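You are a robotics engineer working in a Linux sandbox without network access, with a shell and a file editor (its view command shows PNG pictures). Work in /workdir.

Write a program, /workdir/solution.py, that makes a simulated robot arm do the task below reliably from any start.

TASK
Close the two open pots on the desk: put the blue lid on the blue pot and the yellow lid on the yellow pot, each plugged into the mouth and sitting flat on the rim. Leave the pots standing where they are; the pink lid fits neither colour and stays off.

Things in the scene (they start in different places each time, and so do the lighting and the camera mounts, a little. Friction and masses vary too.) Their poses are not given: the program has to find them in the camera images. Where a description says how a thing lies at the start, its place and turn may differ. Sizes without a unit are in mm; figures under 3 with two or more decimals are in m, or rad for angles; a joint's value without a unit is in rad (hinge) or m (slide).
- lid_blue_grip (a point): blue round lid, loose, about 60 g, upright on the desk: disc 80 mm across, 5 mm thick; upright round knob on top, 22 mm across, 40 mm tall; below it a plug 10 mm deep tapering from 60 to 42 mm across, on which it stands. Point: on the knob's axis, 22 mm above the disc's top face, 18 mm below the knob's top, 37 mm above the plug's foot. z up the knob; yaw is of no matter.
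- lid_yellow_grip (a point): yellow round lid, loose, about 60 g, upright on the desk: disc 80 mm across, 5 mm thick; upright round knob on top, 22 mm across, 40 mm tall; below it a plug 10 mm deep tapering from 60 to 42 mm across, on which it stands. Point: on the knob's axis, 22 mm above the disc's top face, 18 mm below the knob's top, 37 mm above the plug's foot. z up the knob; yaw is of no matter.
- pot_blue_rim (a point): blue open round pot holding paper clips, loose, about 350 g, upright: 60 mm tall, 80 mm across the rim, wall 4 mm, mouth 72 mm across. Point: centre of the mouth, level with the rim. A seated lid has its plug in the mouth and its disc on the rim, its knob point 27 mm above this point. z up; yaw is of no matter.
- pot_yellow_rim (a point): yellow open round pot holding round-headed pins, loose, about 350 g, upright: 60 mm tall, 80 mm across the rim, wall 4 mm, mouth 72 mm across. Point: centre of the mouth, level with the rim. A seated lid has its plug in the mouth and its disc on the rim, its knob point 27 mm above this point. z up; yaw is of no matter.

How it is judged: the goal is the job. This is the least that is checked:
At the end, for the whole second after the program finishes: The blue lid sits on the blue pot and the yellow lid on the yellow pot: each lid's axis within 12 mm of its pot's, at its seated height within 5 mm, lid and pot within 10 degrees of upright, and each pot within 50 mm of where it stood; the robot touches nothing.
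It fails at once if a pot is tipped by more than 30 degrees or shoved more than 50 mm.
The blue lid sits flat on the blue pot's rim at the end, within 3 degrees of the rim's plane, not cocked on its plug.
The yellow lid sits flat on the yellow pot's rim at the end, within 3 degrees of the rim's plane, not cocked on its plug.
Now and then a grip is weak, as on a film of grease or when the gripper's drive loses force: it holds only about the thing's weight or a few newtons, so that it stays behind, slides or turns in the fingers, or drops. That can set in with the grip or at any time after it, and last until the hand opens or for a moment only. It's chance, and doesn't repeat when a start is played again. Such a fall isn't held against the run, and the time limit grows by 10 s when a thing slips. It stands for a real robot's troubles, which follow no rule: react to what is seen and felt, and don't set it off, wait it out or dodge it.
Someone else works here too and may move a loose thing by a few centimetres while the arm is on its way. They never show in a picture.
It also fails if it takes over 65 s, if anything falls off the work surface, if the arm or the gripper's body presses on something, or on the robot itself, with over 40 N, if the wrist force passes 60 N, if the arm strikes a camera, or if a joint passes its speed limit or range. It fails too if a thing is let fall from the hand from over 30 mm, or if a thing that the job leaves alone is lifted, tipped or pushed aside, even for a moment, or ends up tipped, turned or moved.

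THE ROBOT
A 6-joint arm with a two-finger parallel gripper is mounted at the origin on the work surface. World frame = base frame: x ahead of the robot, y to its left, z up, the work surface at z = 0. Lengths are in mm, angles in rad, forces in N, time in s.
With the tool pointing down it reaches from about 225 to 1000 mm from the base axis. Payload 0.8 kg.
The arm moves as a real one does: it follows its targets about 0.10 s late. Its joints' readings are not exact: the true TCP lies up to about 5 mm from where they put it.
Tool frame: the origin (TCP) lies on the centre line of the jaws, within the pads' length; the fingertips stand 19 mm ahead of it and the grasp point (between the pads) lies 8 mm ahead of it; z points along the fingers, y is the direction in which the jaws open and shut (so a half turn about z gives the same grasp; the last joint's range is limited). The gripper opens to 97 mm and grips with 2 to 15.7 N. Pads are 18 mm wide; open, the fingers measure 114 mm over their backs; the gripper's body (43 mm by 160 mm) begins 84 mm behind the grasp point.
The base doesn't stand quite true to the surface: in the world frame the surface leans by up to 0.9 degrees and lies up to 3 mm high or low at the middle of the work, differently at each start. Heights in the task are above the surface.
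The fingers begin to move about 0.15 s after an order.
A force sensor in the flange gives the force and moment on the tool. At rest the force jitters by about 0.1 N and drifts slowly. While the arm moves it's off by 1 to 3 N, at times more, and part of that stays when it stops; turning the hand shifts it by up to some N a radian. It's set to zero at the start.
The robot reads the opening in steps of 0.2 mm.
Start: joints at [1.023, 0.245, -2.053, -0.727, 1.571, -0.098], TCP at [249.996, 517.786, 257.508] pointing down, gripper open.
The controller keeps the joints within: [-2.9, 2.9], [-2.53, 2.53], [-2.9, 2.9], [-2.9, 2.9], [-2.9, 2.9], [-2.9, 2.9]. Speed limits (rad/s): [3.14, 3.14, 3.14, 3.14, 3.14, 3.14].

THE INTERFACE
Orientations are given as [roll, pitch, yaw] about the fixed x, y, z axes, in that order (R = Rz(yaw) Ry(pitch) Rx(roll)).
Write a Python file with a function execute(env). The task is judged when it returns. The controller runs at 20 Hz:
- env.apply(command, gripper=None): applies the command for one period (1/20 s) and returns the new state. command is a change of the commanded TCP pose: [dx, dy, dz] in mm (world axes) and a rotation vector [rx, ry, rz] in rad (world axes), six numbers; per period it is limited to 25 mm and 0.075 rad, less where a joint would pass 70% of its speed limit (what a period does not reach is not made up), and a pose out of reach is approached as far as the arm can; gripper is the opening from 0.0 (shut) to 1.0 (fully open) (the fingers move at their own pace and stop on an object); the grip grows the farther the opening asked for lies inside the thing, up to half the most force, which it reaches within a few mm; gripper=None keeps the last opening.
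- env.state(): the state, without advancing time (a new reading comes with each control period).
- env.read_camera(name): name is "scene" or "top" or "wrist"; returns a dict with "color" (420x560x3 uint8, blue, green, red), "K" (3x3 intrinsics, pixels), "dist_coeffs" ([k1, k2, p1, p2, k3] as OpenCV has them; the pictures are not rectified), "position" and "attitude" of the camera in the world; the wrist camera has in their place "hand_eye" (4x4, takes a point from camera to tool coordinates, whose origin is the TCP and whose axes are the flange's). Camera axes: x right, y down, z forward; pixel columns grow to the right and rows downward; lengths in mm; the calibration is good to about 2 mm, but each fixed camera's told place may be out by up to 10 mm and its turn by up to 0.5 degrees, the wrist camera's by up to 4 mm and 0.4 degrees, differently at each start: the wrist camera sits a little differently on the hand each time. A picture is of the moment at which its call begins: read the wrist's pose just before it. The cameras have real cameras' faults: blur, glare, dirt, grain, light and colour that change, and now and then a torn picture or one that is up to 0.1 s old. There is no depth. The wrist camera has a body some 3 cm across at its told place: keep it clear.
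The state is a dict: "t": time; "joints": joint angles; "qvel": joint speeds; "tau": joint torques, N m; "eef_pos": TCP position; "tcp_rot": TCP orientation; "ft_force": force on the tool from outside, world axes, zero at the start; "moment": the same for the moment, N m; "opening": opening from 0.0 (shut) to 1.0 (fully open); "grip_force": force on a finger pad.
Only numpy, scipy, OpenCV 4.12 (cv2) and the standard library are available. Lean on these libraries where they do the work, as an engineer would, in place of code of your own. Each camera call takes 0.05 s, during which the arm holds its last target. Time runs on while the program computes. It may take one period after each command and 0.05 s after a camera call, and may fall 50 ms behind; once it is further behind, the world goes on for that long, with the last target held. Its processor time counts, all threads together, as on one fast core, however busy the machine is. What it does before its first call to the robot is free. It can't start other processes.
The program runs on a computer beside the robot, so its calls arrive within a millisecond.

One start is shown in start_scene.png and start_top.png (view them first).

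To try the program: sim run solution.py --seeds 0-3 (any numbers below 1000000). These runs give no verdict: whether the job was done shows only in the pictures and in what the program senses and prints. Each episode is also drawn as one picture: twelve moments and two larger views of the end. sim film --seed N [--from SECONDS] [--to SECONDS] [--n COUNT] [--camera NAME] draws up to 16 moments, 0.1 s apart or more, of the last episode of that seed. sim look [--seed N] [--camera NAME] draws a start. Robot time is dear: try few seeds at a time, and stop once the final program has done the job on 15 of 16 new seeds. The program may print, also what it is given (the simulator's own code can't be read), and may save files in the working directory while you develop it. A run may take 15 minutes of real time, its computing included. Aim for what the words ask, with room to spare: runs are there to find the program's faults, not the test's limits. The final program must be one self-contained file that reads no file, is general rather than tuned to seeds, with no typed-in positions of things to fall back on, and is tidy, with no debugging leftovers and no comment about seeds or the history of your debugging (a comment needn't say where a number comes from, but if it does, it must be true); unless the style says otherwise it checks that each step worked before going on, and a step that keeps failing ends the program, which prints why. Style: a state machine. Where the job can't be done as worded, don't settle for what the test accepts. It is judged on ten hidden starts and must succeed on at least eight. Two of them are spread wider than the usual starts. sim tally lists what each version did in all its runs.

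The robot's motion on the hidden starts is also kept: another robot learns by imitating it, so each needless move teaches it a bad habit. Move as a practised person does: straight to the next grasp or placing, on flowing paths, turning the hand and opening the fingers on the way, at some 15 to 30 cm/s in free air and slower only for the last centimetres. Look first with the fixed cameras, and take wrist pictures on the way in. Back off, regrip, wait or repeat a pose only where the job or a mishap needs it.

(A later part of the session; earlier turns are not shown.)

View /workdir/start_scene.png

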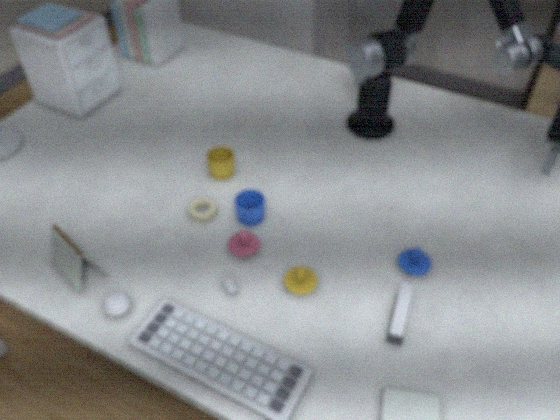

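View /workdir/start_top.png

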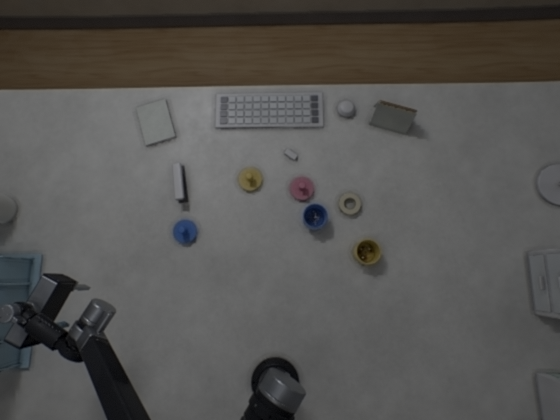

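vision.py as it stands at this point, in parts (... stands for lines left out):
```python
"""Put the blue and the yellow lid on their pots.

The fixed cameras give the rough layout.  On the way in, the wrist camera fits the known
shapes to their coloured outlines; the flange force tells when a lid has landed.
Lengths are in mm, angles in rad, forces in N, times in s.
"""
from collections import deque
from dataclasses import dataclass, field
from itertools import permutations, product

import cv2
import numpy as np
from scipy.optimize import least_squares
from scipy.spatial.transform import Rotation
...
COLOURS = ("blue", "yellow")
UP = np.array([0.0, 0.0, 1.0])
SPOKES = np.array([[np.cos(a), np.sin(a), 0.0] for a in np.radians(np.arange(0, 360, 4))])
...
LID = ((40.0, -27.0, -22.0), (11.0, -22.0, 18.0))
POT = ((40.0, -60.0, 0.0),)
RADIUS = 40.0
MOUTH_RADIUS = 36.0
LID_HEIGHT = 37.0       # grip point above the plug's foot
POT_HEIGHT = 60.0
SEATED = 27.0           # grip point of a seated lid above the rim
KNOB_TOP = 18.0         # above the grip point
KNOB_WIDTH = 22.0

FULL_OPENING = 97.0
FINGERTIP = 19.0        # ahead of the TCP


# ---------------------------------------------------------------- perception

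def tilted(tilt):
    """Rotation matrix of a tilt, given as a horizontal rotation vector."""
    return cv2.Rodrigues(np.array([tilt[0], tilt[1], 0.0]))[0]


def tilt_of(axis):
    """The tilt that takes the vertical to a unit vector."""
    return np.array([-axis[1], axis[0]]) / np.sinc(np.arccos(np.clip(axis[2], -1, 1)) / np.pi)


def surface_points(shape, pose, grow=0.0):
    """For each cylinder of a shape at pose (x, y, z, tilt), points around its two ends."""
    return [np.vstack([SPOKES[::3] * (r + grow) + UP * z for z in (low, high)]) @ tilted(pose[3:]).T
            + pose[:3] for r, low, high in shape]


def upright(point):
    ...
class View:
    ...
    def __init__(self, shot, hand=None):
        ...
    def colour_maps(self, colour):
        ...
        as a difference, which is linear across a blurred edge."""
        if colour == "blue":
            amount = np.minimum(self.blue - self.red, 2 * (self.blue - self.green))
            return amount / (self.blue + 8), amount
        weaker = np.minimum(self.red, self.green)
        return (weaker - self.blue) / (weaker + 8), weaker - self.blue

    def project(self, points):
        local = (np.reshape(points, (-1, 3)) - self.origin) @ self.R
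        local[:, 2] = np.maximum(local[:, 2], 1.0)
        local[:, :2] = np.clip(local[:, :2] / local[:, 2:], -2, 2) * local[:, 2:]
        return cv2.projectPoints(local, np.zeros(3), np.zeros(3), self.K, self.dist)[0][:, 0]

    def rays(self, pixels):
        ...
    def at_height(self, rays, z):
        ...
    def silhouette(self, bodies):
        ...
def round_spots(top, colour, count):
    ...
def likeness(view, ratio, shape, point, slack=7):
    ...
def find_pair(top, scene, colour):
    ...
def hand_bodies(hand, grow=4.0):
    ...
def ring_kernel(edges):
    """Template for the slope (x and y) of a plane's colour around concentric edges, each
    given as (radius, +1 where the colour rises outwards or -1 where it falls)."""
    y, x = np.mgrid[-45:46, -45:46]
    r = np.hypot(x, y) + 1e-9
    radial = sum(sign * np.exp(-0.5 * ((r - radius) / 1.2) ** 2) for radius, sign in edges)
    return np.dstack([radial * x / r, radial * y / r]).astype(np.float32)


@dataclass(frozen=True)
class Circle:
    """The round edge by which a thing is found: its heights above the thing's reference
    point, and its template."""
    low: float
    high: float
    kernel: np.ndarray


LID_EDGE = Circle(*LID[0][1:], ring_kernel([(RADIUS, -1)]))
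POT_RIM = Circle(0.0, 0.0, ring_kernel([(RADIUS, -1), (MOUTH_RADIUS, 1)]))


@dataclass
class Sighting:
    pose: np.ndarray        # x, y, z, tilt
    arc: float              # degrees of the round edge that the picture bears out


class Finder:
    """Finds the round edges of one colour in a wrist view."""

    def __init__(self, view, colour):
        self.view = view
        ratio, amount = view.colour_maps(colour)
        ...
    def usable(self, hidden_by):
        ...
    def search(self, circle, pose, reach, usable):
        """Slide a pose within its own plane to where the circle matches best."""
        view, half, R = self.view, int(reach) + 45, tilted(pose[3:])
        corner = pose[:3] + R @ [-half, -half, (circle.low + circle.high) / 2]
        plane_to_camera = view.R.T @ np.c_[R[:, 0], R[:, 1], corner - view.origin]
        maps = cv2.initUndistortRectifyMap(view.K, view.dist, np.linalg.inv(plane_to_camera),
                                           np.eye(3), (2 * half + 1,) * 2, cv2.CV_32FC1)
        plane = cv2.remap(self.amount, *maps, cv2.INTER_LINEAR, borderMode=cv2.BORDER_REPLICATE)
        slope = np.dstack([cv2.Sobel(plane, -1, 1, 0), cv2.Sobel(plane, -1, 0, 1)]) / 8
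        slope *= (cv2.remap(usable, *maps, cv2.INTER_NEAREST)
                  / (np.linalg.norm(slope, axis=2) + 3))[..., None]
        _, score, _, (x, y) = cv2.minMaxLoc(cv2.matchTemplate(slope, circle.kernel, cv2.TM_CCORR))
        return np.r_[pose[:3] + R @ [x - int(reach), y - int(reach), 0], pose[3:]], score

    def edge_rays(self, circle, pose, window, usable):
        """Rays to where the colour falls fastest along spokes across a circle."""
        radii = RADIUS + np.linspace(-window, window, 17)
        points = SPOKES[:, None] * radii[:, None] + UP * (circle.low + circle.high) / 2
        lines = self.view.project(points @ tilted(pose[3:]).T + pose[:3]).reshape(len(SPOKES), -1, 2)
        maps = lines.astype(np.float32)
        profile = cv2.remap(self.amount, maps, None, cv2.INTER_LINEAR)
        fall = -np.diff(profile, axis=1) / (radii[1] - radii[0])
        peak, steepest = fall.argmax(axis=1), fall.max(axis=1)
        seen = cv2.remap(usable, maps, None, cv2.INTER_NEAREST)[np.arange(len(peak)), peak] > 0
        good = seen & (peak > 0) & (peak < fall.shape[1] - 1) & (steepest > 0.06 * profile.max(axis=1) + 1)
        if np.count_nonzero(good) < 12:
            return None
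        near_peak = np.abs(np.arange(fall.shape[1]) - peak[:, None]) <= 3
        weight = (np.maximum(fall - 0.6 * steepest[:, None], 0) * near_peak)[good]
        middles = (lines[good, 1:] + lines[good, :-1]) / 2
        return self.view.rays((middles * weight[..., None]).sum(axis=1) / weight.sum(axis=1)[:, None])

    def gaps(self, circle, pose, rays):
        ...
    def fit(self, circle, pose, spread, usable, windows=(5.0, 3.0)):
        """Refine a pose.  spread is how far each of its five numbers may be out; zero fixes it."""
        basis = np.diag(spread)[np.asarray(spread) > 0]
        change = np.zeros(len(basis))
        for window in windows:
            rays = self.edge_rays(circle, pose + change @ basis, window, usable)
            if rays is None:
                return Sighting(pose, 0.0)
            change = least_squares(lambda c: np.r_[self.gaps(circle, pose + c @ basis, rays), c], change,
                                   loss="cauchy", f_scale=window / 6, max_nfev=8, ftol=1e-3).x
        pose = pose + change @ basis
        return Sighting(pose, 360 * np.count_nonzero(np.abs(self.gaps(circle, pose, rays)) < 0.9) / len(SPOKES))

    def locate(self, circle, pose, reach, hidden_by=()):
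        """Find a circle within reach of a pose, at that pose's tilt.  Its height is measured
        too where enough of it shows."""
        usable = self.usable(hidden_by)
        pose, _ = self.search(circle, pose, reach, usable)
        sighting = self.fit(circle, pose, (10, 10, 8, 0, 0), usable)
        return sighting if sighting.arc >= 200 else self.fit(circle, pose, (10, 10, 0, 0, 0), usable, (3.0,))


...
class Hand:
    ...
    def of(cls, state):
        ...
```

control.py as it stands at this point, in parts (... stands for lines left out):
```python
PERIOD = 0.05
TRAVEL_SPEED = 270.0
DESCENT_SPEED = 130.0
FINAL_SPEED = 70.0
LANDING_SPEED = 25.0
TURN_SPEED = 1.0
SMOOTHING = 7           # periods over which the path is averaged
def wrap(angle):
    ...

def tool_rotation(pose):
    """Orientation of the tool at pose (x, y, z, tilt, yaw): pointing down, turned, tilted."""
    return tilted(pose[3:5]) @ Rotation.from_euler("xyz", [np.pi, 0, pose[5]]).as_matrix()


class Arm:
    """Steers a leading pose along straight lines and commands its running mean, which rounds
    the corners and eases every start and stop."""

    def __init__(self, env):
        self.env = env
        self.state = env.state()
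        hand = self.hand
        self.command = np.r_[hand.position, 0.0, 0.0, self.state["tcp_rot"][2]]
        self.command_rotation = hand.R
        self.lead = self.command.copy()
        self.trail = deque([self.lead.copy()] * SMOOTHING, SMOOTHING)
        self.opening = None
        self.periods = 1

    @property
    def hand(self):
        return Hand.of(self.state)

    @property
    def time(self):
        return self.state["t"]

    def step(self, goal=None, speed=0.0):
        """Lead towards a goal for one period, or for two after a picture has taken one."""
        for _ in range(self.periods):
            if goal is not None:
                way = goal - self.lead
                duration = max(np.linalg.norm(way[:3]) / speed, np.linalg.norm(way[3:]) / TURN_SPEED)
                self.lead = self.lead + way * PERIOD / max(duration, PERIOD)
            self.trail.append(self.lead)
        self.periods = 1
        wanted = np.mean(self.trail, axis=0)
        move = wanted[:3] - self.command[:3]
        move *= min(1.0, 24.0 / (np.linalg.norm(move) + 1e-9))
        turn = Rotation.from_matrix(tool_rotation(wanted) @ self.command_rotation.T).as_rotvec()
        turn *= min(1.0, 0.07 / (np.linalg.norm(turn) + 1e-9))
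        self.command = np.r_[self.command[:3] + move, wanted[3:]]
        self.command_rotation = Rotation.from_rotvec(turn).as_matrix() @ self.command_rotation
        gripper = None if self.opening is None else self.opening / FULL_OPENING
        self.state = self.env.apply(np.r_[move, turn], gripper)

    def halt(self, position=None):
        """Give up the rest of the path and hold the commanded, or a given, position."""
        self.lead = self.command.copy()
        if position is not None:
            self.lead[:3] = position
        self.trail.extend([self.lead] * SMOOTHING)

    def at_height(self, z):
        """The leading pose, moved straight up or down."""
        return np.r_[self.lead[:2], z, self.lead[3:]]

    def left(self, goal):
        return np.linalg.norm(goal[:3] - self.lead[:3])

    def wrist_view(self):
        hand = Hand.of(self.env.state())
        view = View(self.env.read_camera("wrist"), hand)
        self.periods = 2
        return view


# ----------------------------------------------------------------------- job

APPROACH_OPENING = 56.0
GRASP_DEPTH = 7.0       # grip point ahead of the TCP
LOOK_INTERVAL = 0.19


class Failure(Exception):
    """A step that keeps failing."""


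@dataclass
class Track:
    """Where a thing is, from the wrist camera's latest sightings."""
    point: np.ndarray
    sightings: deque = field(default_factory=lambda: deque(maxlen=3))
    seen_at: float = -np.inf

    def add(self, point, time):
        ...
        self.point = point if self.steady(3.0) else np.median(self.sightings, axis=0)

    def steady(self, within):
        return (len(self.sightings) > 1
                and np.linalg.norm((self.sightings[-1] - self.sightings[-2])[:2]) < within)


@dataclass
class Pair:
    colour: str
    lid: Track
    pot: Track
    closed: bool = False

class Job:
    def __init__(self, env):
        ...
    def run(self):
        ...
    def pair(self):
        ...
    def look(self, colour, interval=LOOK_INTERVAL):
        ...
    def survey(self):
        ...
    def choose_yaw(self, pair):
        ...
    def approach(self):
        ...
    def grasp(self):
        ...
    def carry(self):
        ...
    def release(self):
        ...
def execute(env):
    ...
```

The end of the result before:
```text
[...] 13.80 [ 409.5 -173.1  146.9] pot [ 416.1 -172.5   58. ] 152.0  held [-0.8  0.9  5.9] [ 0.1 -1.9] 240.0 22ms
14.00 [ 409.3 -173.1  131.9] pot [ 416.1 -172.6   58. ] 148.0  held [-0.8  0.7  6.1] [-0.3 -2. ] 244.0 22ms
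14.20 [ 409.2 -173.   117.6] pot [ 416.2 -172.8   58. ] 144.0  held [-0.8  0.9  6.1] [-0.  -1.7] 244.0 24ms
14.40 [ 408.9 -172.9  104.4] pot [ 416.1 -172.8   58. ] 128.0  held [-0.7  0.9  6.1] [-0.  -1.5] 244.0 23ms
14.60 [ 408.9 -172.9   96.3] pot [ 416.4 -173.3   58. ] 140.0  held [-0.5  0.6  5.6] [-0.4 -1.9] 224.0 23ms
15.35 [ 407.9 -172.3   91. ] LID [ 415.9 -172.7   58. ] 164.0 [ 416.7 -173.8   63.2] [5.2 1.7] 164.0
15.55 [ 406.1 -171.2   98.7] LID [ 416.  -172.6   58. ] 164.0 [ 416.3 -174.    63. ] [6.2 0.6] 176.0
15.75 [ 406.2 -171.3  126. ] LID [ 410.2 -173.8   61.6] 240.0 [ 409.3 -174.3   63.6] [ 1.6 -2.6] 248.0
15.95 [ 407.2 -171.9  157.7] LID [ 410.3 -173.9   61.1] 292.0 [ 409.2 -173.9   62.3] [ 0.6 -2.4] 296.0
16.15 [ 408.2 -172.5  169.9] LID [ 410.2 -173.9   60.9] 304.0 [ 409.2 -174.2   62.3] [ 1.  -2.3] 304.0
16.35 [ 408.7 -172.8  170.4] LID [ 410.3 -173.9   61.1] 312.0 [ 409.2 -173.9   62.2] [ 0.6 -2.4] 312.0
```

```bash
cd /workdir; python3 - <<'E'
s=open('vision.py').read()
s=s.replace("radii = RADIUS + np.linspace(-window, window, 17)","radii = RADIUS + np.arange(-window, window + 0.1, 0.5)")
s=s.replace("""        points = SPOKES[:, None] * radii[:, None] + UP * (circle.low + circle.high) / 2
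        lines = self.view.project(points @ tilted(pose[3:]).T + pose[:3]).reshape(len(SPOKES), -1, 2)
        maps = lines.astype(np.float32)
        profile = cv2.remap(self.amount, maps, None, cv2.INTER_LINEAR)
""","""        lines = self.spokes(pose, (circle.low + circle.high) / 2, radii)
        profile = cv2.remap(self.amount, lines, None, cv2.INTER_LINEAR)
""").replace("cv2.remap(usable, maps, None,","cv2.remap(usable, lines, None,")
s=s.replace("""    def edge_rays(""",'''    def spokes(self, pose, height, radii):
        """Pixels along spokes about a pose's axis: one row per spoke, one column per radius."""
        points = SPOKES[:, None] * np.asarray(radii)[:, None] + UP * height
        pixels = self.view.project(points @ tilted(pose[3:]).T + pose[:3])
        return pixels.reshape(len(SPOKES), -1, 2).astype(np.float32)

    def edge_rays(''')
s=s.replace("axis=2) + 3))","axis=2) + 5))")
a=s.index('    def locate(self, circle'); b=s.index('@dataclass\nclass Hand')
s=s[:a]+'''    def locate(self, circle, pose, reach, hidden_by):
        """Find a circle within reach of a pose, at that pose's tilt.  Its height is measured
        too where enough of it shows."""
        usable = self.usable(hidden_by)
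        pose, _ = self.search(circle, pose, reach, usable)
        sighting = self.fit(circle, pose, ANY_PLACE, usable)
        if sighting.arc < WIDE_ARC:
            sighting = self.fit(circle, pose, SAME_HEIGHT, usable, windows=(3.0,))
            sighting.has_height = False
        return sighting

    def held_lid(self, pose):
        """Find the lid in the fingers, where it may have slid down or turned from a pose."""
        usable = self.usable(())
        tries = [self.search(LID_EDGE, pose - upright(UP * slide), 15, usable) for slide in (0, 9, 18)]
        return self.fit(LID_EDGE, max(tries, key=lambda t: t[1])[0], ANY_POSE, usable)

    def fallen_lid(self, point, rim):
        """Find a lid that lies near a point, at any height and lean, perhaps on the pot whose
        rim is given.  Returns a sighting or None."""
        usable = self.usable(())
        cv2.polylines(usable, [self.spokes(rim, 0, [RADIUS - 1]).round().astype(np.int32)], True, 0, 7)
        tilts = np.vstack([[0, 0], 0.4 * SPOKES[::15, :2]])
        tries = [self.search(LID_EDGE, np.r_[point + UP * rise, tilt], 110, usable)
                 for rise, tilt in product((0, 25, 50), tilts)]
        tries.sort(key=lambda t: -t[1])
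        fits = [self.fit(LID_EDGE, pose, ANY_POSE, usable, windows=(7.0, 5.0, 3.0))
                for pose, _ in tries[:8]]
        enough = max(150, max(f.arc for f in fits) - 40)
        fits = [f for f in fits if f.arc >= enough and np.linalg.norm(f.pose[3:]) < MAX_LEAN]
        print("   fallen", [(f.pose[:3].round(), np.degrees(f.pose[3:]).round(), f.arc, round(self.knob_edge(f.pose), 3)) for f in fits])  # DBG
        # Two leans give the disc the same outline; the knob tells them apart.
        return max(fits, key=lambda f: self.knob_edge(f.pose), default=None)

    def knob_edge(self, pose):
        """How distinct an edge there is around the top of the knob of a lid at a pose."""
        lines = self.spokes(pose, KNOB_TOP, KNOB_WIDTH / 2 + np.arange(-3.0, 3.1))
        level = np.log(cv2.remap(self.view.grey(), lines, None, cv2.INTER_LINEAR) + 8)
        step = np.minimum(np.abs(np.diff(level, axis=1)).max(axis=1), 0.08)
        return float(np.mean(step * (cv2.remap(self.usable(()), lines, None, cv2.INTER_NEAREST).min(axis=1) > 0)))

    def is_closed(self, rim):
        """Whether a lid covers the mouth and nowhere juts out over the rim by more than its
        plug's play.  Within that play the plug is free and the disc lies flat."""
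        usable, seat = self.usable(()), rim + upright(UP * SEATED)
        rays = self.edge_rays(LID_EDGE, seat, 20.0, usable)
        if rays is None or len(rays) < len(SPOKES) / 2:
            return False
        gaps = self.gaps(LID_EDGE, seat, rays)
        lines = self.spokes(rim, 0, [MOUTH_RADIUS - 7, MOUTH_RADIUS + 1.5])
        inside, on_rim = cv2.remap(self.view.grey(), lines, None, cv2.INTER_LINEAR).T
        clear = cv2.remap(self.hand_mask, lines, None, cv2.INTER_NEAREST).max(axis=1) == 0
        dark_share = np.mean((inside < 0.85 * on_rim)[clear])
        print("   closed? n %d over %.1f dark %.2f" % (len(rays), np.quantile(gaps, 0.9), dark_share), self.fit(LID_EDGE, seat, SAME_HEIGHT, usable).pose[:2].round(1) - rim[:2].round(1))  # DBG
        return np.quantile(gaps, 0.9) < PLUG_PLAY + 1.5 and dark_share < 0.25


'''+s[b:]
s=s.replace("""    arc: float              # degrees of the round edge that the picture bears out
""","""    arc: float              # degrees of the round edge that the picture bears out
    has_height: bool = True
""")
s=s.replace("""POT_RIM = Circle(0.0, 0.0, ring_kernel([(RADIUS, -1), (MOUTH_RADIUS, 1)]))
""","""POT_RIM = Circle(0.0, 0.0, ring_kernel([(RADIUS, -1), (MOUTH_RADIUS, 1)]))

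# How far each number of a pose (x, y, z, tilt) is expected to move in a fit; zero fixes it.
SAME_HEIGHT = (10, 10, 0, 0, 0)
ANY_PLACE = (10, 10, 8, 0, 0)
ANY_POSE = (10, 10, 8, 0.12, 0.12)
WIDE_ARC = 200          # degrees of a circle that give its size, and so its height
MAX_LEAN = np.radians(42)
""")
s=s.replace('''"""Refine a pose.  spread is how far each of its five numbers may be out; zero fixes it."""''','''"""Refine a pose on the edge points within ever narrower windows of the circle."""''')
s=s.replace("KNOB_WIDTH = 22.0\n","KNOB_WIDTH = 22.0\nPLUG_PLAY = 6.0         # to each side, between the plug's root and the mouth\n")
s=s.replace("""    def project(self""","""    def grey(self):
        return (self.blue + self.green + self.red) / 3

    def project(self""")
a=s.index('def tilt_of'); b=s.index('def surface_points')
s=s[:a]+'''def tilt_of(axis):
    """The tilt that takes the vertical to a unit vector."""
    return Rotation.align_vectors([axis], [UP])[0].as_rotvec()[:2]


'''+s[b:]
open('vision.py','w').write(s)
E
cat > control.py <<'E'

# -------------------------------------------------------------------- motion

PERIOD = 0.05
TICK = PERIOD / 2
SMOOTHING = 14          # ticks over which the path is averaged
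TRAVEL_SPEED = 260.0
RISE_SPEED = 200.0
ARRIVAL_SPEED = 170.0
DESCENT_SPEED = 120.0
FINAL_SPEED = 75.0
LANDING_SPEED = 25.0
TURN_SPEED = 0.95
ON_AXIS = 6.0           # the hand goes down only this near the line of approach


def wrap(angle):
    return (angle + np.pi) % (2 * np.pi) - np.pi


def tool_rotation(pose):
    """Orientation of the tool at pose (x, y, z, tilt, yaw): pointing down, turned, tilted."""
    return tilted(pose[3:5]) @ Rotation.from_euler("xyz", [np.pi, 0, pose[5]]).as_matrix()


def shifted(pose, offset):
    return np.r_[pose[:3] + offset, pose[3:]]


def apart(a, b):
    """Horizontal distance."""
    return np.linalg.norm(a[:2] - b[:2])


class Arm:
    """Steers a leading pose along straight lines and commands its running mean, which rounds
    the corners and eases every start and stop."""

    def __init__(self, env):
        self.env = env
        self.state = env.state()
        self.hand = Hand.of(self.state)
        self.command = np.r_[self.hand.position, 0.0, 0.0, self.state["tcp_rot"][2]]
        self.command_rotation = self.hand.R
        self.lead = self.command
        self.trail = deque([self.lead] * SMOOTHING, SMOOTHING)
        self.forces = deque([self.state["ft_force"][2]] * 10, 10)
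        self.opening = FULL_OPENING
        self.pictured_at = -np.inf
        self.ticks_owed = 0

    @property
    def time(self):
        return self.state["t"]

    def step(self, goal=None, speed=TRAVEL_SPEED, look_every=np.inf):
        """Lead towards a goal for one period.  Returns a wrist view if one is due, else None.

        A picture takes a period without a command: the commands before and after it each
        cover half of that period's way."""
        picture = self.time + PERIOD - self.pictured_at > look_every - TICK
        for _ in range(2 + self.ticks_owed + picture):
            if goal is not None:
                way = goal - self.lead
                duration = max(np.linalg.norm(way[:3]) / speed, np.linalg.norm(way[3:]) / TURN_SPEED)
                self.lead = self.lead + way * TICK / max(duration, TICK)
            self.trail.append(self.lead)
        self.ticks_owed = int(picture)
        self._command(np.mean(self.trail, axis=0))
        if not picture:
            return None
        self.pictured_at = self.time
        return View(self.env.read_camera("wrist"), self.hand)

    def _command(self, wanted):
        move = wanted[:3] - self.command[:3]
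        move *= min(1.0, 24.0 / (np.linalg.norm(move) + 1e-9))
        turn = Rotation.from_matrix(tool_rotation(wanted) @ self.command_rotation.T).as_rotvec()
        turn *= min(1.0, 0.074 / (np.linalg.norm(turn) + 1e-9))
        self.command = np.r_[self.command[:3] + move, wanted[3:]]
        self.command_rotation = Rotation.from_rotvec(turn).as_matrix() @ self.command_rotation
        self.state = self.env.apply(np.r_[move, turn], self.opening / FULL_OPENING)
        self.hand = Hand.of(self.state)
        self.forces.append(self.state["ft_force"][2])

    def push(self):
        """The upward force on the tool beyond what the sensor has been showing lately."""
        return self.forces[-1] - np.median(self.forces)

    def halt(self):
        """Give up the rest of a descent and stay at the height reached."""
        self.lead = np.r_[self.command[:2], self.hand.position[2] + 1.0, self.command[3:]]
        self.trail.extend([self.lead] * SMOOTHING)

    def move(self, goal, speed):
        while np.linalg.norm(goal - self.command) > 0.1:
            self.step(goal, speed)

    def lead_offset(self, goal):
        """How far the lead is above a goal, and how far beside it, by the goal's tool axis."""
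        axis, offset = tilted(goal[3:5]) @ UP, self.lead[:3] - goal[:3]
        return offset @ axis, np.linalg.norm(np.cross(offset, axis))

    def way_in(self, goal, cruise, gate, may_enter):
        """The next (target, speed) on the way to a goal that is entered from above: up, across
        at the cruising height, down a slant to the gate, and from there along the tool's axis.
        Both heights count from the goal."""
        axis = tilted(goal[3:5]) @ UP
        height, aside = self.lead_offset(goal)
        turned = np.linalg.norm(goal[3:] - self.lead[3:]) < 0.15
        if aside < ON_AXIS and turned and may_enter:
            speed = DESCENT_SPEED if height > 35 else FINAL_SPEED
            return shifted(goal, axis * max(height - 10, 0)), speed
        target = shifted(goal, axis * (cruise if aside > 35 else gate))
        if self.lead[2] < target[2] - 15:
            return shifted(self.lead, UP * (target[2] - self.lead[2])), RISE_SPEED
        return target, TRAVEL_SPEED if aside > 60 else ARRIVAL_SPEED


# ----------------------------------------------------------------------- job

OPEN_FOR_KNOB = 52.0
EMPTY_GRIP = 16.0       # an opening below this holds no knob
GRASP_DEPTH = 7.0       # grip point ahead of the TCP
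BUMP_FORCE = 8.0
LANDING_FORCE = 3.5
LANDING_HEIGHT = 8.0    # the last stretch above the seat, taken slowly
MAX_TRIES = 4
STATE_TIME = 10.0


class Failure(Exception):
    """A step that keeps failing."""


class Track:
    """Pose of a thing: the median of its last three sightings, so that one late or torn
    picture does not count and a thing that was moved is followed."""

    def __init__(self, pose):
        self.pose = np.array(pose, float)
        self.poses, self.heights = deque(maxlen=3), deque([self.pose[2]], 3)
        self.seen_at = -np.inf

    def add(self, sighting, time):
        self.poses.append(sighting.pose)
        if sighting.has_height:
            self.heights.append(sighting.pose[2])
        self.pose = np.median(self.poses, axis=0)
        self.pose[2] = np.median(self.heights)
        self.seen_at = time

    def confirmed(self, time):
        """Whether two sightings agree, and the last is recent."""
        return time - self.seen_at < 0.5 and sum(apart(p, self.pose) < 4 for p in self.poses) >= 2


@dataclass
class Pair:
    colour: str
    lid: Track
    pot: Track
    desk: float = 0.0       # height of the desk, as the wrist camera finds it under the lid
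    picked: bool = False
    closed: bool = False
    setbacks: Counter = field(default_factory=Counter)


class Job:
    """The state machine.  Each state is a method that returns the next one, or None at the end.

    survey -> approach -> grasp -> carry -> land -> release -> inspect -> approach (next lid)
    find_lid follows a lid that is missed, lost or left askew; find_pot a pot that is.
    """

    def __init__(self, env):
        self.env, self.arm = env, Arm(env)
        self.pairs = []
        self.held = None        # the lid in the fingers: a Track in the level tool's frame
        self.entered_at = 0.0

    def run(self):
        state = self.survey
        while state is not None:
            print("%.2f" % self.arm.time, state.__name__, self.arm.hand.position.round(1))  # DBG
            self.entered_at = self.arm.time
            state = state()

    # ---- helpers

    @property
    def pair(self):
        return next(pair for pair in self.pairs if not pair.closed)

    def elapsed(self):
        """Time in the present state, which may not go on for ever."""
        elapsed = self.arm.time - self.entered_at
        if elapsed > STATE_TIME:
            raise Failure(f"the arm does not get to where it should for the {self.pair.colour} lid")
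        return elapsed

    def setback(self, what, state):
        """Note a step that went wrong and go to the state that deals with it."""
        pair = self.pair
        pair.setbacks[what] += 1
        print(f"{self.arm.time:.1f} s, {pair.colour}: {what}")
        if pair.setbacks[what] >= MAX_TRIES:
            raise Failure(f"{pair.colour}: {what}, {MAX_TRIES} times")
        return state

    def fixed_views(self):
        return [View(self.env.read_camera(name)) for name in ("top", "scene")]

    def watch_pot(self, finder, lid_pose, reach=55):
        pot = self.pair.pot
        if apart(finder.view.origin, pot.pose) < 280:
            seen = finder.locate(POT_RIM, pot.pose, reach, surface_points(LID, lid_pose, grow=2))
            print("   %.2f pot" % self.arm.time, self.arm.hand.position.round(), seen.pose[:3].round(1), seen.arc)  # DBG
            needed = 76 if apart(seen.pose, pot.pose) < 8 else 100
            if seen.arc >= needed and abs(seen.pose[2] - pot.pose[2]) < 18:
                pot.add(seen, self.arm.time)

    def watch_lid(self, finder):
        lid, pot = self.pair.lid, self.pair.pot
        if self.pair.picked:
            usable = finder.usable(())
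            seen = finder.fit(LID_EDGE, finder.search(LID_EDGE, lid.pose, 6, usable)[0],
                              ANY_POSE if lid.pose[3:].any() else ANY_PLACE, usable)
            if seen.arc < 150 and apart(lid.pose, pot.pose) > 2 * RADIUS:
                seen = finder.locate(LID_EDGE, lid.pose, 55, surface_points(POT, pot.pose, grow=2))
        else:
            seen = finder.locate(LID_EDGE, lid.pose, 55, surface_points(POT, pot.pose, grow=2))
        print("   %.2f lid" % self.arm.time, self.arm.hand.position.round(), seen.pose[:3].round(1), np.degrees(seen.pose[3:]).round(1), seen.arc)  # DBG
        if seen.arc >= 130 and abs(seen.pose[2] - lid.pose[2]) < 18:
            lid.add(seen, self.arm.time)

    def held_in_world(self):
        hand, held = self.arm.hand, self.held.pose
        frame = hand.R @ FLIP
        return np.r_[hand.position + frame @ held[:3], tilt_of(frame @ tilted(held[3:]) @ UP)]

    def watch_held(self, finder):
        """Follow the lid in the fingers.  In front of its pot, whose colour it shares, only
        a clear sighting of a clear slip counts."""
        hand, expected = self.arm.hand, self.held_in_world()
        seen = finder.held_lid(expected)
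        view, frame = finder.view, hand.R @ FLIP
        overlap = (view.silhouette(surface_points(LID, expected, grow=5))
                   & view.silhouette(surface_points(POT, self.pair.pot.pose, grow=5))).any()
        slipped = np.linalg.norm(seen.pose[:3] - expected[:3]) > 4
        pose = np.r_[(seen.pose[:3] - hand.position) @ frame, tilt_of(tilted(seen.pose[3:]) @ UP @ frame)]
        print("   %.2f held" % self.arm.time, pose[:3].round(1), np.degrees(pose[3:]).round(1), seen.arc, overlap, "gf %.1f" % self.arm.state["grip_force"])  # DBG
        if (seen.arc >= 230 and slipped) if overlap else seen.arc >= 160:
            self.held.add(Sighting(pose, seen.arc), self.arm.time)

    def seat_pose(self, yaw):
        """The tool pose at which the held lid sits level in its pot."""
        held = self.held.pose
        pitch = held[4] if abs(held[4]) > np.radians(4) else 0.0    # it can turn only about the jaws' line
        pose = np.r_[np.zeros(3), pitch * np.sin(yaw), -pitch * np.cos(yaw), yaw]
        return shifted(pose, self.pair.pot.pose[:3] + UP * SEATED - tool_rotation(pose) @ FLIP @ held[:3])

    def grasp_yaw(self):
        """The yaw nearest the present one that suits: the jaws across a leaning lid's lean, or
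        else the camera not trailing on the way to the pot, where the lid would block its view."""
        lid, pot = self.pair.lid.pose, self.pair.pot.pose
        outwards = np.arctan2(lid[1] + pot[1], lid[0] + pot[0])
        if np.linalg.norm(lid[3:]) > np.radians(10):
            return outwards + wrap(2 * (np.arctan2(-lid[3], lid[4]) - outwards)) / 2
        if self.pair.picked:
            return self.arm.lead[5]
        yaws = outwards + np.radians(np.arange(-60, 61))
        trailing = np.abs(wrap(yaws - np.arctan2(pot[1] - lid[1], pot[0] - lid[0]))) - np.pi / 2
        return yaws[np.argmin(np.abs(yaws - self.arm.lead[5]) + 2 * np.maximum(trailing, 0))]

    def carrying_height(self):
        """Height above the seat that clears all open pots, and any closed one near the way."""
        start, way = self.pair.lid.pose[:2], (self.pair.pot.pose - self.pair.lid.pose)[:2]
        for other in self.pairs:
            along = np.clip((other.pot.pose[:2] - start) @ way / (way @ way + 1e-9), 0, 1)
            if other.closed and apart(other.pot.pose, start + along * way) < 110:
                return 88.0
        return 52.0

    def look_from(self, point, height, back):
        """Bring the level tool to a height over a point, backed off so that it hides less of it."""
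        arm, yaw = self.arm, self.arm.lead[5]
        goal = np.r_[point[:2] - back * np.array([np.cos(yaw), np.sin(yaw)]), self.pair.desk + height, 0, 0, yaw]
        while arm.lead[2] < min(goal[2], self.pair.desk + 150) - 1:
            arm.step(shifted(arm.lead, UP * (goal[2] - arm.lead[2])), RISE_SPEED)
        arm.move(goal, ARRIVAL_SPEED)

    def next_view(self):
        view = None
        while view is None:
            view = self.arm.step(look_every=0.15)
        return Finder(view, self.pair.colour)

    def next_lid(self):
        self.pair.closed = True
        if not all(pair.closed for pair in self.pairs):
            return self.approach
        self.arm.move(self.arm.lead, RISE_SPEED)
        print(f"{self.arm.time:.1f} s: both pots are closed")
        return None

    # ---- states

    def survey(self):
        """Find the lids and pots with the fixed cameras and choose the shorter order."""
        found = {}
        for _ in range(2 * MAX_TRIES):
            top, scene = self.fixed_views()
            found = {colour: found.get(colour) or find_pair(top, scene, colour) for colour in COLOURS}
            if all(found.values()):
                break
        else:
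            raise Failure("the fixed cameras do not show a lid and a pot of each colour")
        pairs = [Pair(colour, Track(upright(lid)), Track(upright(pot))) for colour, (lid, pot) in found.items()]
        self.pairs = min(permutations(pairs), key=lambda order: (
            apart(self.arm.hand.position, order[0].lid.pose) + apart(order[0].pot.pose, order[1].lid.pose)))
        print([(p.colour, p.lid.pose[:2].round(), p.pot.pose[:2].round()) for p in self.pairs])  # DBG
        return self.approach

    def approach(self):
        """Bring the open fingers around the knob, watching the lid all the way in."""
        arm, pair, lid = self.arm, self.pair, self.pair.lid
        arm.opening, yaw, unseen = OPEN_FOR_KNOB, self.grasp_yaw(), 0
        while True:
            self.elapsed()
            goal = np.r_[lid.pose[:3] + tilted(lid.pose[3:]) @ UP * GRASP_DEPTH, lid.pose[3:], yaw]
            height, aside = arm.lead_offset(goal)
            entering = lid.confirmed(arm.time) or (height < 30 and aside < ON_AXIS)
            near = apart(arm.hand.position, goal) < 170
            view = arm.step(*arm.way_in(goal, 100, 55, entering), look_every=0.2 if near else np.inf)
            if view is not None:
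                finder = Finder(view, pair.colour)
                self.watch_lid(finder)
                self.watch_pot(finder, lid.pose)
                unseen += aside < ON_AXIS and not entering
            if unseen > 5:
                return self.setback("the lid is not where it was", self.find_lid)
            if height < 50 and aside < ON_AXIS and arm.push() > BUMP_FORCE:
                arm.halt()
                return self.setback("the fingers met something above the knob", self.find_lid)
            if entering and np.linalg.norm(arm.hand.position - goal[:3]) < 9:
                self.grasp_pose = goal
                return self.grasp

    def grasp(self):
        """Close while the hand comes to rest, until the fingers stand on the knob."""
        arm, pair = self.arm, self.pair
        if not pair.picked:
            pair.picked, pair.desk = True, pair.lid.pose[2] - LID_HEIGHT
            if len(pair.pot.heights) == 1:
                pair.pot = Track(np.r_[pair.pot.pose[:2], pair.desk + POT_HEIGHT, 0, 0])
        arm.opening = 0.0
        while self.elapsed() < 1.5 and arm.hand.opening > EMPTY_GRIP:
            before = arm.hand.opening
            arm.step(self.grasp_pose, FINAL_SPEED)
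            if abs(arm.hand.opening - KNOB_WIDTH) < 4 and abs(arm.hand.opening - before) < 0.5:
                self.held = Track(upright(-UP * GRASP_DEPTH))
                return self.carry
        return self.setback("the fingers did not close on the knob", self.find_lid)

    def carry(self):
        """Take the lid over its pot and down to just above the seat, watching both."""
        arm, pair = self.arm, self.pair
        yaw, cruise, unseen = arm.lead[5], self.carrying_height(), 0
        while True:
            self.elapsed()
            goal = self.seat_pose(yaw)
            height, aside = arm.lead_offset(goal)
            if aside < ON_AXIS and height < LANDING_HEIGHT + 2 and pair.pot.seen_at > self.entered_at:
                return self.land
            entering = pair.pot.confirmed(arm.time) or (
                height < 40 and aside < ON_AXIS and pair.pot.seen_at > self.entered_at)
            target, speed = arm.way_in(goal, cruise, 48, entering)
            cruising = self.elapsed() > 0.7 and apart(arm.hand.position, goal) > 200
            view = arm.step(target, min(speed, FINAL_SPEED) if aside < ON_AXIS else speed,
                            look_every=0.4 if cruising else 0.2)
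            if arm.hand.opening < EMPTY_GRIP:
                return self.lose_lid()
            if aside < ON_AXIS and arm.push() > BUMP_FORCE:
                return self.touch_down(goal)
            if view is not None:
                finder = Finder(view, pair.colour)
                self.watch_held(finder)
                self.watch_pot(finder, self.held_in_world())
                unseen += aside < ON_AXIS and not entering
            if unseen > 4:
                return self.setback("the pot is not where it was", self.find_pot)

    def land(self):
        """Lower the lid slowly until the rim carries it."""
        arm = self.arm
        seat = self.seat_pose(arm.lead[5])
        print("   seat", seat[:3].round(1), "held", self.held.pose.round(2), "pot", self.pair.pot.pose[:3].round(1))  # DBG
        while arm.hand.position[2] > seat[2] - 14:
            self.elapsed()
            arm.step(shifted(seat, UP * max(arm.lead_offset(seat)[0] - 3, -16)), LANDING_SPEED)
            if arm.hand.opening < EMPTY_GRIP:
                return self.lose_lid()
            slow = arm.hand.position[2] < seat[2] + LANDING_HEIGHT
            if arm.push() > (LANDING_FORCE if slow else BUMP_FORCE):
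                return self.touch_down(seat)
        arm.halt()
        return self.setback("the lid found no rim to rest on", self.find_pot)

    def touch_down(self, seat):
        """The lid has met something: its seat, unless it is still too high for that."""
        self.arm.halt()
        print("   touch", (self.arm.hand.position - seat[:3]).round(1), round(self.arm.push(), 1))  # DBG
        if self.arm.hand.position[2] - seat[2] > 7:
            return self.setback("the lid met something above its seat", self.find_pot)
        return self.release

    def lose_lid(self):
        if self.arm.lead[2] < self.arm.hand.position[2] - 5:
            self.arm.halt()
        self.pair.lid = Track(self.held_in_world())
        return self.setback("the lid slipped from the fingers", self.find_lid)

    def release(self):
        arm = self.arm
        self.pair.lid = Track(self.held_in_world())
        arm.opening = OPEN_FOR_KNOB
        while arm.hand.opening < KNOB_WIDTH + 2.5:
            self.elapsed()
            arm.step()
        return self.inspect

    def inspect(self):
        """Rise clear of the knob and, on the way, see that the lid sits on the rim."""
        arm, pair = self.arm, self.pair
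        start, looks = arm.hand.position[2], 0
        goal = shifted(arm.lead, tilted(arm.lead[3:5]) @ UP * 70)
        while looks < 3:
            self.elapsed()
            view = arm.step(goal, RISE_SPEED, look_every=0.15 if arm.hand.position[2] > start + 12 else np.inf)
            if view is not None:
                looks += 1
                if Finder(view, pair.colour).is_closed(pair.pot.pose):
                    return self.next_lid()
        return self.setback("the lid does not sit on the rim", self.find_lid)

    def find_lid(self):
        """With open fingers, look for the lid near where it was last: from here if the hand is
        above it, then from higher up."""
        arm, pair = self.arm, self.pair
        arm.opening = OPEN_FOR_KNOB
        point = np.r_[pair.lid.pose[:2], pair.desk + LID_HEIGHT]
        arm.move(shifted(arm.lead, UP * max(pair.desk + 130 - arm.lead[2], 0)), RISE_SPEED)
        for viewpoint in (None, (190, 40), (260, 110), (260, -40)):
            if viewpoint is not None:
                self.look_from(point, *viewpoint)
            for _ in range(4):
                arm.step()
            finder = self.next_view()
            if pair.picked and apart(point, pair.pot.pose) < 100 and finder.is_closed(pair.pot.pose):
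                self.look_from(arm.lead, max(165, arm.lead[2] - pair.desk), 0)
                return self.next_lid()
            seen = finder.fallen_lid(point, pair.pot.pose)
            if seen is not None and (viewpoint is not None or seen.arc >= WIDE_ARC):
                if np.linalg.norm(seen.pose[3:]) < np.radians(5):
                    seen.pose[3:] = 0
                pair.lid = Track(seen.pose)
                return self.approach
        raise Failure(f"the {pair.colour} lid is nowhere to be seen with its knob up")

    def find_pot(self):
        """Lift the lid out of the camera's way and look for the pot over a wider area."""
        arm, pair = self.arm, self.pair
        self.look_from(pair.pot.pose, 185, 85)
        if arm.hand.opening < EMPTY_GRIP:
            pair.lid = Track(pair.pot.pose)
            return self.setback("the lid slipped from the fingers", self.find_lid)
        pair.pot = Track(pair.pot.pose)
        for _ in range(6):
            finder = self.next_view()
            self.watch_held(finder)
            self.watch_pot(finder, self.held_in_world(), reach=100)
            if pair.pot.confirmed(arm.time):
                return self.carry
        return self.setback("the pot does not show in the wrist camera", self.find_pot)


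def execute(env):
    try:
        Job(env).run()
    except Failure as failure:
        print(f"Stopped: {failure}")
E
sed -i 's/^from collections import deque/from collections import Counter, deque/; s/^SPOKES = /FLIP = np.diag([1.0, -1.0, -1.0])     # between tool axes and the same axes with z up\nSPOKES = /' vision.py
cat vision.py control.py rec.py > dev.py; sim run dev.py --seeds 0,2 2>&1 | cut -c1-200
```

```text
seed 0: ran (13.4 s)
  peaks (forces smoothed over 0.04 s; joint_speed as a share of its limit): {'wrist_N': 13.28, 'joint_speed': 0.25}
  printed:
    0.00 survey [249.8 517.4 256.7]
    [('yellow', array([538., 106.]), array([610.,   4.])), ('blue', array([ 628., -184.]), array([ 422., -168.]))]
    0.00 approach [249.8 517.4 256.7]
       1.75 lid [453. 227. 182.] [536.7  97.2  36.2] [0. 0.] 348.0
       1.95 lid [477. 185. 168.] [535.6  98.2  37.3] [0. 0.] 312.0
       1.95 pot [477. 185. 168.] [602.8   3.4  60. ] 132.0
       2.15 lid [503. 147. 158.] [534.3  99.6  40.1] [0. 0.] 312.0
       2.15 pot [503. 147. 158.] [601.3   6.6  63.6] 260.0
       2.35 lid [521. 120. 143.] [533.7  99.8  40.5] [0. 0.] 344.0
       2.35 pot [521. 120. 143.] [600.8   6.3  63.7] 272.0
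       2.55 lid [531. 105. 115.] [533.3  99.8  40.9] [0. 0.] 328.0
       2.55 pot [531. 105. 115.] [600.3   6.4  64.3] 284.0
       2.75 lid [535. 100.  89.] [533.   99.6  41.1] [0. 0.] 284.0
       2.75 pot [535. 100.  89.] [600.1   6.2  64.6] 300.0
       2.95 lid [537. 100.  71.] [532.7  99.4  41. ] [0. 0.] 248.0
       2.95 pot [537. 100.  71.] [599.9   5.9  64.6] 208.0
       3.15 lid [535. 100.  56.] [532.7  99.4  41.3] [0. 0.] 236.0
       3.15 pot [535. 100.  56.] [599.7   5.3  64.6] 84.0
    3.15 grasp [534.9 100.   55.5]
    3.65 carry [533.4 100.   48.9]
       3.70 held [-1.4 -1.6 -5.9] [ 0.6 -1.5] 256.0 False gf 7.8
       3.70 pot [533. 100.  49.] [599.4   5.3  64.6] 60.0
       3.90 held [-1.3 -1.6 -5.9] [ 0.5 -1.4] 256.0 False gf 7.8
       3.90 pot [531. 100.  53.] [599.6   5.3  64.6] 76.0
       4.10 held [-1.4 -1.7 -6.2] [ 0.6 -1.6] 256.0 False gf 7.8
       4.10 pot [529. 100.  83.] [600.1   6.1  64.4] 228.0
       4.30 held [-1.4 -1.8 -6.2] [ 0.9 -1.4] 260.0 False gf 7.8
       4.30 pot [529.  97. 120.] [600.3   6.5  64.2] 304.0
       4.50 held [-1.5 -1.2 -6.2] [-0.3 -1.4] 240.0 True gf 7.8
       4.50 pot [547.  75. 140.] [600.    6.3  63.7] 264.0
       4.70 held [-1.6 -0.9 -6.1] [-0.9 -1.5] 248.0 True gf 7.8
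       4.70 pot [576.  39. 149.] [599.1   6.9  64.2] 180.0
       4.90 held [-1.8 -0.7 -6.6] [-1.1 -1.5] 236.0 True gf 7.8
       4.90 pot [594.  16. 144.] [598.6   6.5  64.2] 104.0
       5.10 held [-1.9 -2.1 -6.1] [ 1.4 -2. ] 248.0 True gf 7.8
       5.10 pot [600.   9. 131.] [598.1   6.7  64.2] 80.0
    5.20 land [601.5   9.  124.4]
       seat [598.8   8.8  97.4] held [-1.42 -1.65 -6.16  0.01 -0.02] pot [598.6   6.7  64.2]
       touch [1.2 0.3 1. ] 10.5
    5.75 release [600.    9.1  98.4]
    5.95 inspect [599.    9.2  97.1]
       closed? n 65 over 2.3 dark 0.18 [2.3 0.9]
    6.30 approach [594.6   9.5 117.2]
       6.75 lid [604. -34. 167.] [ 625.2 -191.9   37. ] [0. 0.] 160.0
       6.95 lid [612. -84. 162.] [ 624.5 -191.2   36.2] [0. 0.] 216.0
       6.95 pot [612. -84. 162.] [ 461.6 -159.2   60. ] 0.0
       7.15 lid [ 618. -131.  156.] [ 624.2 -189.6   38.2] [0. 0.] 284.0
       7.15 pot [ 618. -131.  156.] [ 461.8 -163.9   60. ] 48.0
       7.35 lid [ 622. -164.  142.] [ 623.8 -189.    38.6] [0. 0.] 328.0
       7.35 pot [ 622. -164.  142.] [ 460.  -169.5   60. ] 44.0
       7.55 lid [ 624. -182.  114.] [ 623.5 -188.9   39.1] [0. 0.] 320.0
       7.55 pot [ 624. -182.  114.] [ 463.4 -170.2   60. ] 36.0
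       7.75 lid [ 624. -189.   87.] [ 623.3 -188.8   39.4] [0. 0.] 284.0
       7.75 pot [ 624. -189.   87.] [ 469.6 -169.2   60. ] 0.0
       7.95 lid [ 626. -190.   69.] [ 623.2 -188.9   39.5] [0. 0.] 256.0
       7.95 pot [ 626. -190.   69.] [ 366.6 -223.2   60. ] 0.0
       8.15 lid [ 626. -190.   55.] [ 623.1 -189.    39.7] [0. 0.] 244.0
       8.15 pot [ 626. -190.   55.] [ 366.6 -223.2   60. ] 0.0
    8.25 grasp [ 625.5 -189.5   50.4]
    8.70 carry [ 623.6 -188.7   47.3]
       8.75 held [-0.9 -1.3 -6.4] [-0.2 -1.2] 260.0 False gf 7.8
       8.75 pot [ 624. -189.   47.] [ 366.6 -223.2   62.5] 0.0
       8.95 held [-0.9 -1.3 -6.4] [-0.2 -1.2] 260.0 False gf 7.8
       8.95 pot [ 621. -188.   50.] [ 366.6 -223.2   62.5] 0.0
       9.15 held [-0.9 -1.3 -6.5] [-0.2 -1.2] 256.0 False gf 7.8
       9.15 pot [ 621. -187.   82.] [ 473.6 -168.2   62.5] 0.0
       9.35 held [-1.  -1.4 -6.5] [-0.1 -1.3] 256.0 False gf 7.8
       9.35 pot [ 618. -187.  121.] [ 458.  -173.4   62.5] 32.0
       9.55 held [-1.  -1.3 -6.7] [-0.3 -1.2] 260.0 False gf 7.8
       9.55 pot [ 592. -184.  142.] [ 414.7 -173.4   62.5] 100.0
       9.75 held [-1.  -1.5 -6.2] [ 0.3 -1.4] 260.0 True gf 7.8
       9.75 pot [ 541. -179.  144.] [ 415.5 -172.9   62.9] 204.0
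       9.95 held [-1.  -1.4 -5.9] [ 0.2 -1.7] 248.0 True gf 7.8
       9.95 pot [ 491. -175.  146.] [ 415.6 -172.6   62.7] 196.0
       10.15 held [-0.9 -1.6 -6.4] [ 0.3 -1.2] 244.0 True gf 7.8
       10.15 pot [ 449. -172.  146.] [ 416.  -172.2   62.7] 140.0
       10.35 held [-0.8 -1.6 -6.5] [ 0.2 -1. ] 224.0 True gf 7.8
       10.35 pot [ 423. -171.  143.] [ 416.  -172.1   62.7] 92.0
       10.55 held [-1.  -1.5 -6.3] [-0.  -1.4] 236.0 True gf 7.8
       10.55 pot [ 417. -171.  134.] [ 416.1 -172.    62.7] 112.0
    10.65 land [ 416.3 -170.7  124.4]
       seat [ 415.8 -170.4   96.2] held [-0.96 -1.33 -6.52 -0.   -0.02] pot [ 416.  -172.1   62.7]
       touch [ 0.5 -0.3  0.5] 9.7
    11.20 release [ 416.3 -170.7   96.8]
    11.40 inspect [ 415.5 -170.3   95.8]
       closed? n 67 over 1.5 dark 0.00 [1.3 0.2]
    12.1 s: both pots are closed
    REC 1510634
seed 2: ran (19.88 s, 0.23 s of it while the program computed)
  peaks (forces smoothed over 0.04 s; joint_speed as a share of its limit): {'wrist_N': 11.72, 'joint_speed': 0.22}; upsets: ['lid_blue was moved 19 mm at 3.0 s']
  printed:
    0.00 survey [249.7 517.4 256.7]
    [('blue', array([ 523., -246.]), array([703., 197.])), ('yellow', array([ 693., -109.]), array([490., 119.]))]
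    0.00 approach [249.7 517.4 256.7]
       2.95 lid [ 471. -110.  166.] [ 518.9 -254.7   37. ] [0. 0.] 132.0
       3.15 lid [ 489. -158.  160.] [ 537.9 -271.3   37. ] [0. 0.] 148.0
       3.35 lid [ 503. -201.  154.] [ 535.6 -265.3   32.3] [0. 0.] 280.0
       3.55 lid [ 515. -232.  143.] [ 535.  -264.6   32.4] [0. 0.] 308.0
       3.75 lid [ 526. -252.  121.] [ 534.5 -264.1   32.8] [0. 0.] 336.0
       3.95 lid [ 533. -262.   93.] [ 534.  -263.7   33.2] [0. 0.] 300.0
       4.15 lid [ 535. -264.   71.] [ 533.7 -263.6   33.5] [0. 0.] 268.0
       4.35 lid [ 536. -264.   56.] [ 533.5 -264.    30.7] [0. 0.] 248.0
    4.45 grasp [ 535.4 -264.3   48.4]
    4.90 carry [ 535.4 -264.2   41.8]
       4.95 held [-1.  -0.8 -7.1] [-0.5 -1.6] 256.0 False gf 7.8
       5.15 held [-0.9 -0.8 -9.5] [-0.6 -1.4] 256.0 False gf 1.3
       5.35 held [ -0.9  -1.1 -41.8] [-1.5 -1.2] 256.0 False gf 0.0
    5.5 s, blue: the lid slipped from the fingers
    5.45 find_lid [ 530.6 -261.3   97. ]
       fallen [(array([ 532., -264.,   33.]), array([ 1., -2.]), np.float64(328.0), 0.048), (array([ 540., -246.,   26.]), array([-37.,  16.]), np.float64(328.0), 0.011), (array([ 532., -264.,   33.])
    6.05 approach [ 539.8 -245.   135.5]
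       6.43 lid [ 540. -245.  136.] [ 532.9 -263.5   32.2] [0. 0.] 328.0
       6.63 lid [ 543. -250.  130.] [ 532.8 -263.3   32.4] [0. 0.] 316.0
       6.83 lid [ 538. -260.  103.] [ 532.5 -262.9   33. ] [0. 0.] 316.0
       7.03 lid [ 534. -263.   81.] [ 532.4 -262.7   33.4] [0. 0.] 288.0
       7.23 lid [ 533. -263.   63.] [ 532.2 -262.7   33.5] [0. 0.] 256.0
       7.43 lid [ 533. -263.   48.] [ 532.1 -262.6   33.7] [0. 0.] 240.0
    7.43 grasp [ 532.9 -262.7   48.3]
    7.93 carry [ 532.6 -262.5   41.2]
       7.98 held [-1.  -0.8 -6.5] [-0.6 -1.3] 256.0 False gf 7.8
       8.18 held [-1.  -0.8 -6.5] [-0.7 -1.4] 256.0 False gf 7.8
       8.38 held [-0.9 -0.7 -6.5] [-0.8 -1.4] 256.0 False gf 7.8
       8.58 held [-0.9 -0.8 -6.4] [-0.6 -1.3] 256.0 False gf 7.8
       8.98 held [-1.  -0.8 -6.2] [-0.6 -1.7] 256.0 False gf 7.8
       9.38 held [-1.  -0.7 -6.3] [-0.7 -1.7] 256.0 False gf 7.8
       9.38 pot [595. -88. 141.] [648.3 141.6  56.2] 0.0
       9.78 held [-1.2 -0.8 -6.2] [-0.6 -2.2] 252.0 False gf 7.8
       9.78 pot [632.   9. 143.] [691.9 193.8  56.2] 68.0
       9.98 held [-1.3 -0.9 -6.2] [-0.3 -2.4] 252.0 False gf 7.8
       9.98 pot [650.  56. 143.] [692.2 191.1  63.3] 228.0
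       10.18 held [-1.1 -0.8 -6.3] [-0.5 -2.1] 252.0 False gf 7.8
       10.18 pot [668. 105. 144.] [692.4 190.7  63.7] 360.0
       10.38 held [-1.5 -0.8 -6.2] [-0.5 -2.7] 240.0 True gf 7.8
       10.38 pot [682. 150. 145.] [692.5 190.5  62.7] 248.0
       10.58 held [-0.9 -0.5 -6.4] [-1.  -1.5] 244.0 True gf 7.8
       10.58 pot [690. 181. 143.] [692.5 190.4  63.3] 164.0
       10.78 held [-1.3 -0.8 -6.2] [-0.5 -2.3] 224.0 True gf 7.8
       10.78 pot [692. 191. 131.] [692.3 190.4  63.3] 100.0
    10.88 land [692.5 191.9 123.1]
       seat [692.4 191.9  96.6] held [-1.2  -0.81 -6.25 -0.01 -0.04] pot [692.5 190.4  63.3]
       touch [1.2 0.3 0.3] 5.3
    11.48 release [693.6 192.1  96.9]
    11.68 inspect [693.  192.2  95.8]
       closed? n 68 over 4.0 dark 0.00 [2.7 1.5]
    12.08 approach [688.5 191.6 123.6]
       12.93 lid [695.  45. 158.] [ 687.9 -118.3   37. ] [0. 0.] 92.0
       12.93 pot [695.  45. 158.] [474.5 112.4  54.9] 300.0
       13.13 lid [695.  -6. 157.] [ 688.2 -117.7   37. ] [0. 0.] 168.0
       13.13 pot [695.  -6. 157.] [476.7 113.2  57.5] 180.0
       13.33 lid [694. -54. 155.] [ 686.5 -119.1   31.7] [0. 0.] 272.0
       13.33 pot [694. -54. 155.] [475.6 112.9  57.5] 104.0
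       13.53 lid [693. -88. 142.] [ 686.6 -117.8   33.7] [0. 0.] 316.0
       13.53 pot [693. -88. 142.] [514.6  99.9  57.5] 0.0
       13.73 lid [ 691. -108.  114.] [ 686.3 -117.2   34.8] [0. 0.] 320.0
       13.93 lid [ 688. -117.   87.] [ 686.  -116.8   35.4] [0. 0.] 296.0
       14.13 lid [ 687. -117.   65.] [ 685.8 -116.8   35.6] [0. 0.] 256.0
       14.33 lid [ 687. -117.   50.] [ 685.7 -116.8   35.7] [0. 0.] 240.0
    14.33 grasp [ 686.5 -117.2   50.2]
    14.83 carry [ 686.2 -117.1   43.2]
       14.88 held [-0.9 -0.9 -6.2] [-0.4 -2.5] 252.0 False gf 7.8
       15.08 held [-1.  -0.8 -6.3] [-0.5 -2.9] 252.0 False gf 7.8
       15.28 held [-1.  -0.7 -6.4] [-0.7 -2.9] 256.0 False gf 7.8
       15.48 held [-0.9 -0.7 -6.5] [-0.7 -2.7] 256.0 False gf 7.8
       15.88 held [-1.  -0.9 -6.5] [-0.3 -2.9] 252.0 False gf 7.8
       15.88 pot [629. -56. 139.] [476.6 113.8  57.5] 192.0
       16.08 held [-1.  -0.9 -6.5] [-0.2 -2.7] 256.0 False gf 7.8
       16.08 pot [595. -18. 140.] [477.3 113.7  57.5] 356.0
       16.28 held [-1.  -1.  -6.4] [ 0.1 -2.9] 256.0 False gf 7.8
       16.28 pot [561.  20. 141.] [478.5 113.3  58.6] 360.0
       16.48 held [-0.9 -0.9 -6.1] [-0.1 -2.9] 248.0 True gf 7.8
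       16.48 pot [527.  58. 142.] [479.3 113.1  59.1] 304.0
       16.68 held [-0.6 -0.3 -6.4] [-1.1 -2.2] 244.0 True gf 7.8
       16.68 pot [499.  90. 142.] [479.7 113.1  58.6] 196.0
       16.88 held [-0.3 -0.6 -6.4] [-0.8 -1.5] 240.0 True gf 7.8
       16.88 pot [484. 109. 139.] [480.1 113.1  58.6] 120.0
       17.08 held [-1.  -1.1 -6.2] [-0.  -2.6] 220.0 True gf 7.8
       17.08 pot [480. 114. 126.] [479.6 113.2  58.6] 60.0
    17.08 land [480.5 114.5 126.2]
       seat [479.4 114.5  92.2] held [-1.01 -0.92 -6.54 -0.   -0.05] pot [479.7 113.1  58.6]
       touch [0.4 0.5 2.2] 4.9
    17.68 release [479.8 114.9  94.4]
    17.88 inspect [479.2 114.9  93.3]
       closed? n 67 over 5.7 dark 0.00 [2. 1.]
    18.6 s: both pots are closed
    REC 1548005
seed 0 drawn, picture: /workdir/pics/film_28_0.png
seed 2 drawn, picture: /workdir/pics/film_28_2.png
2 run
```

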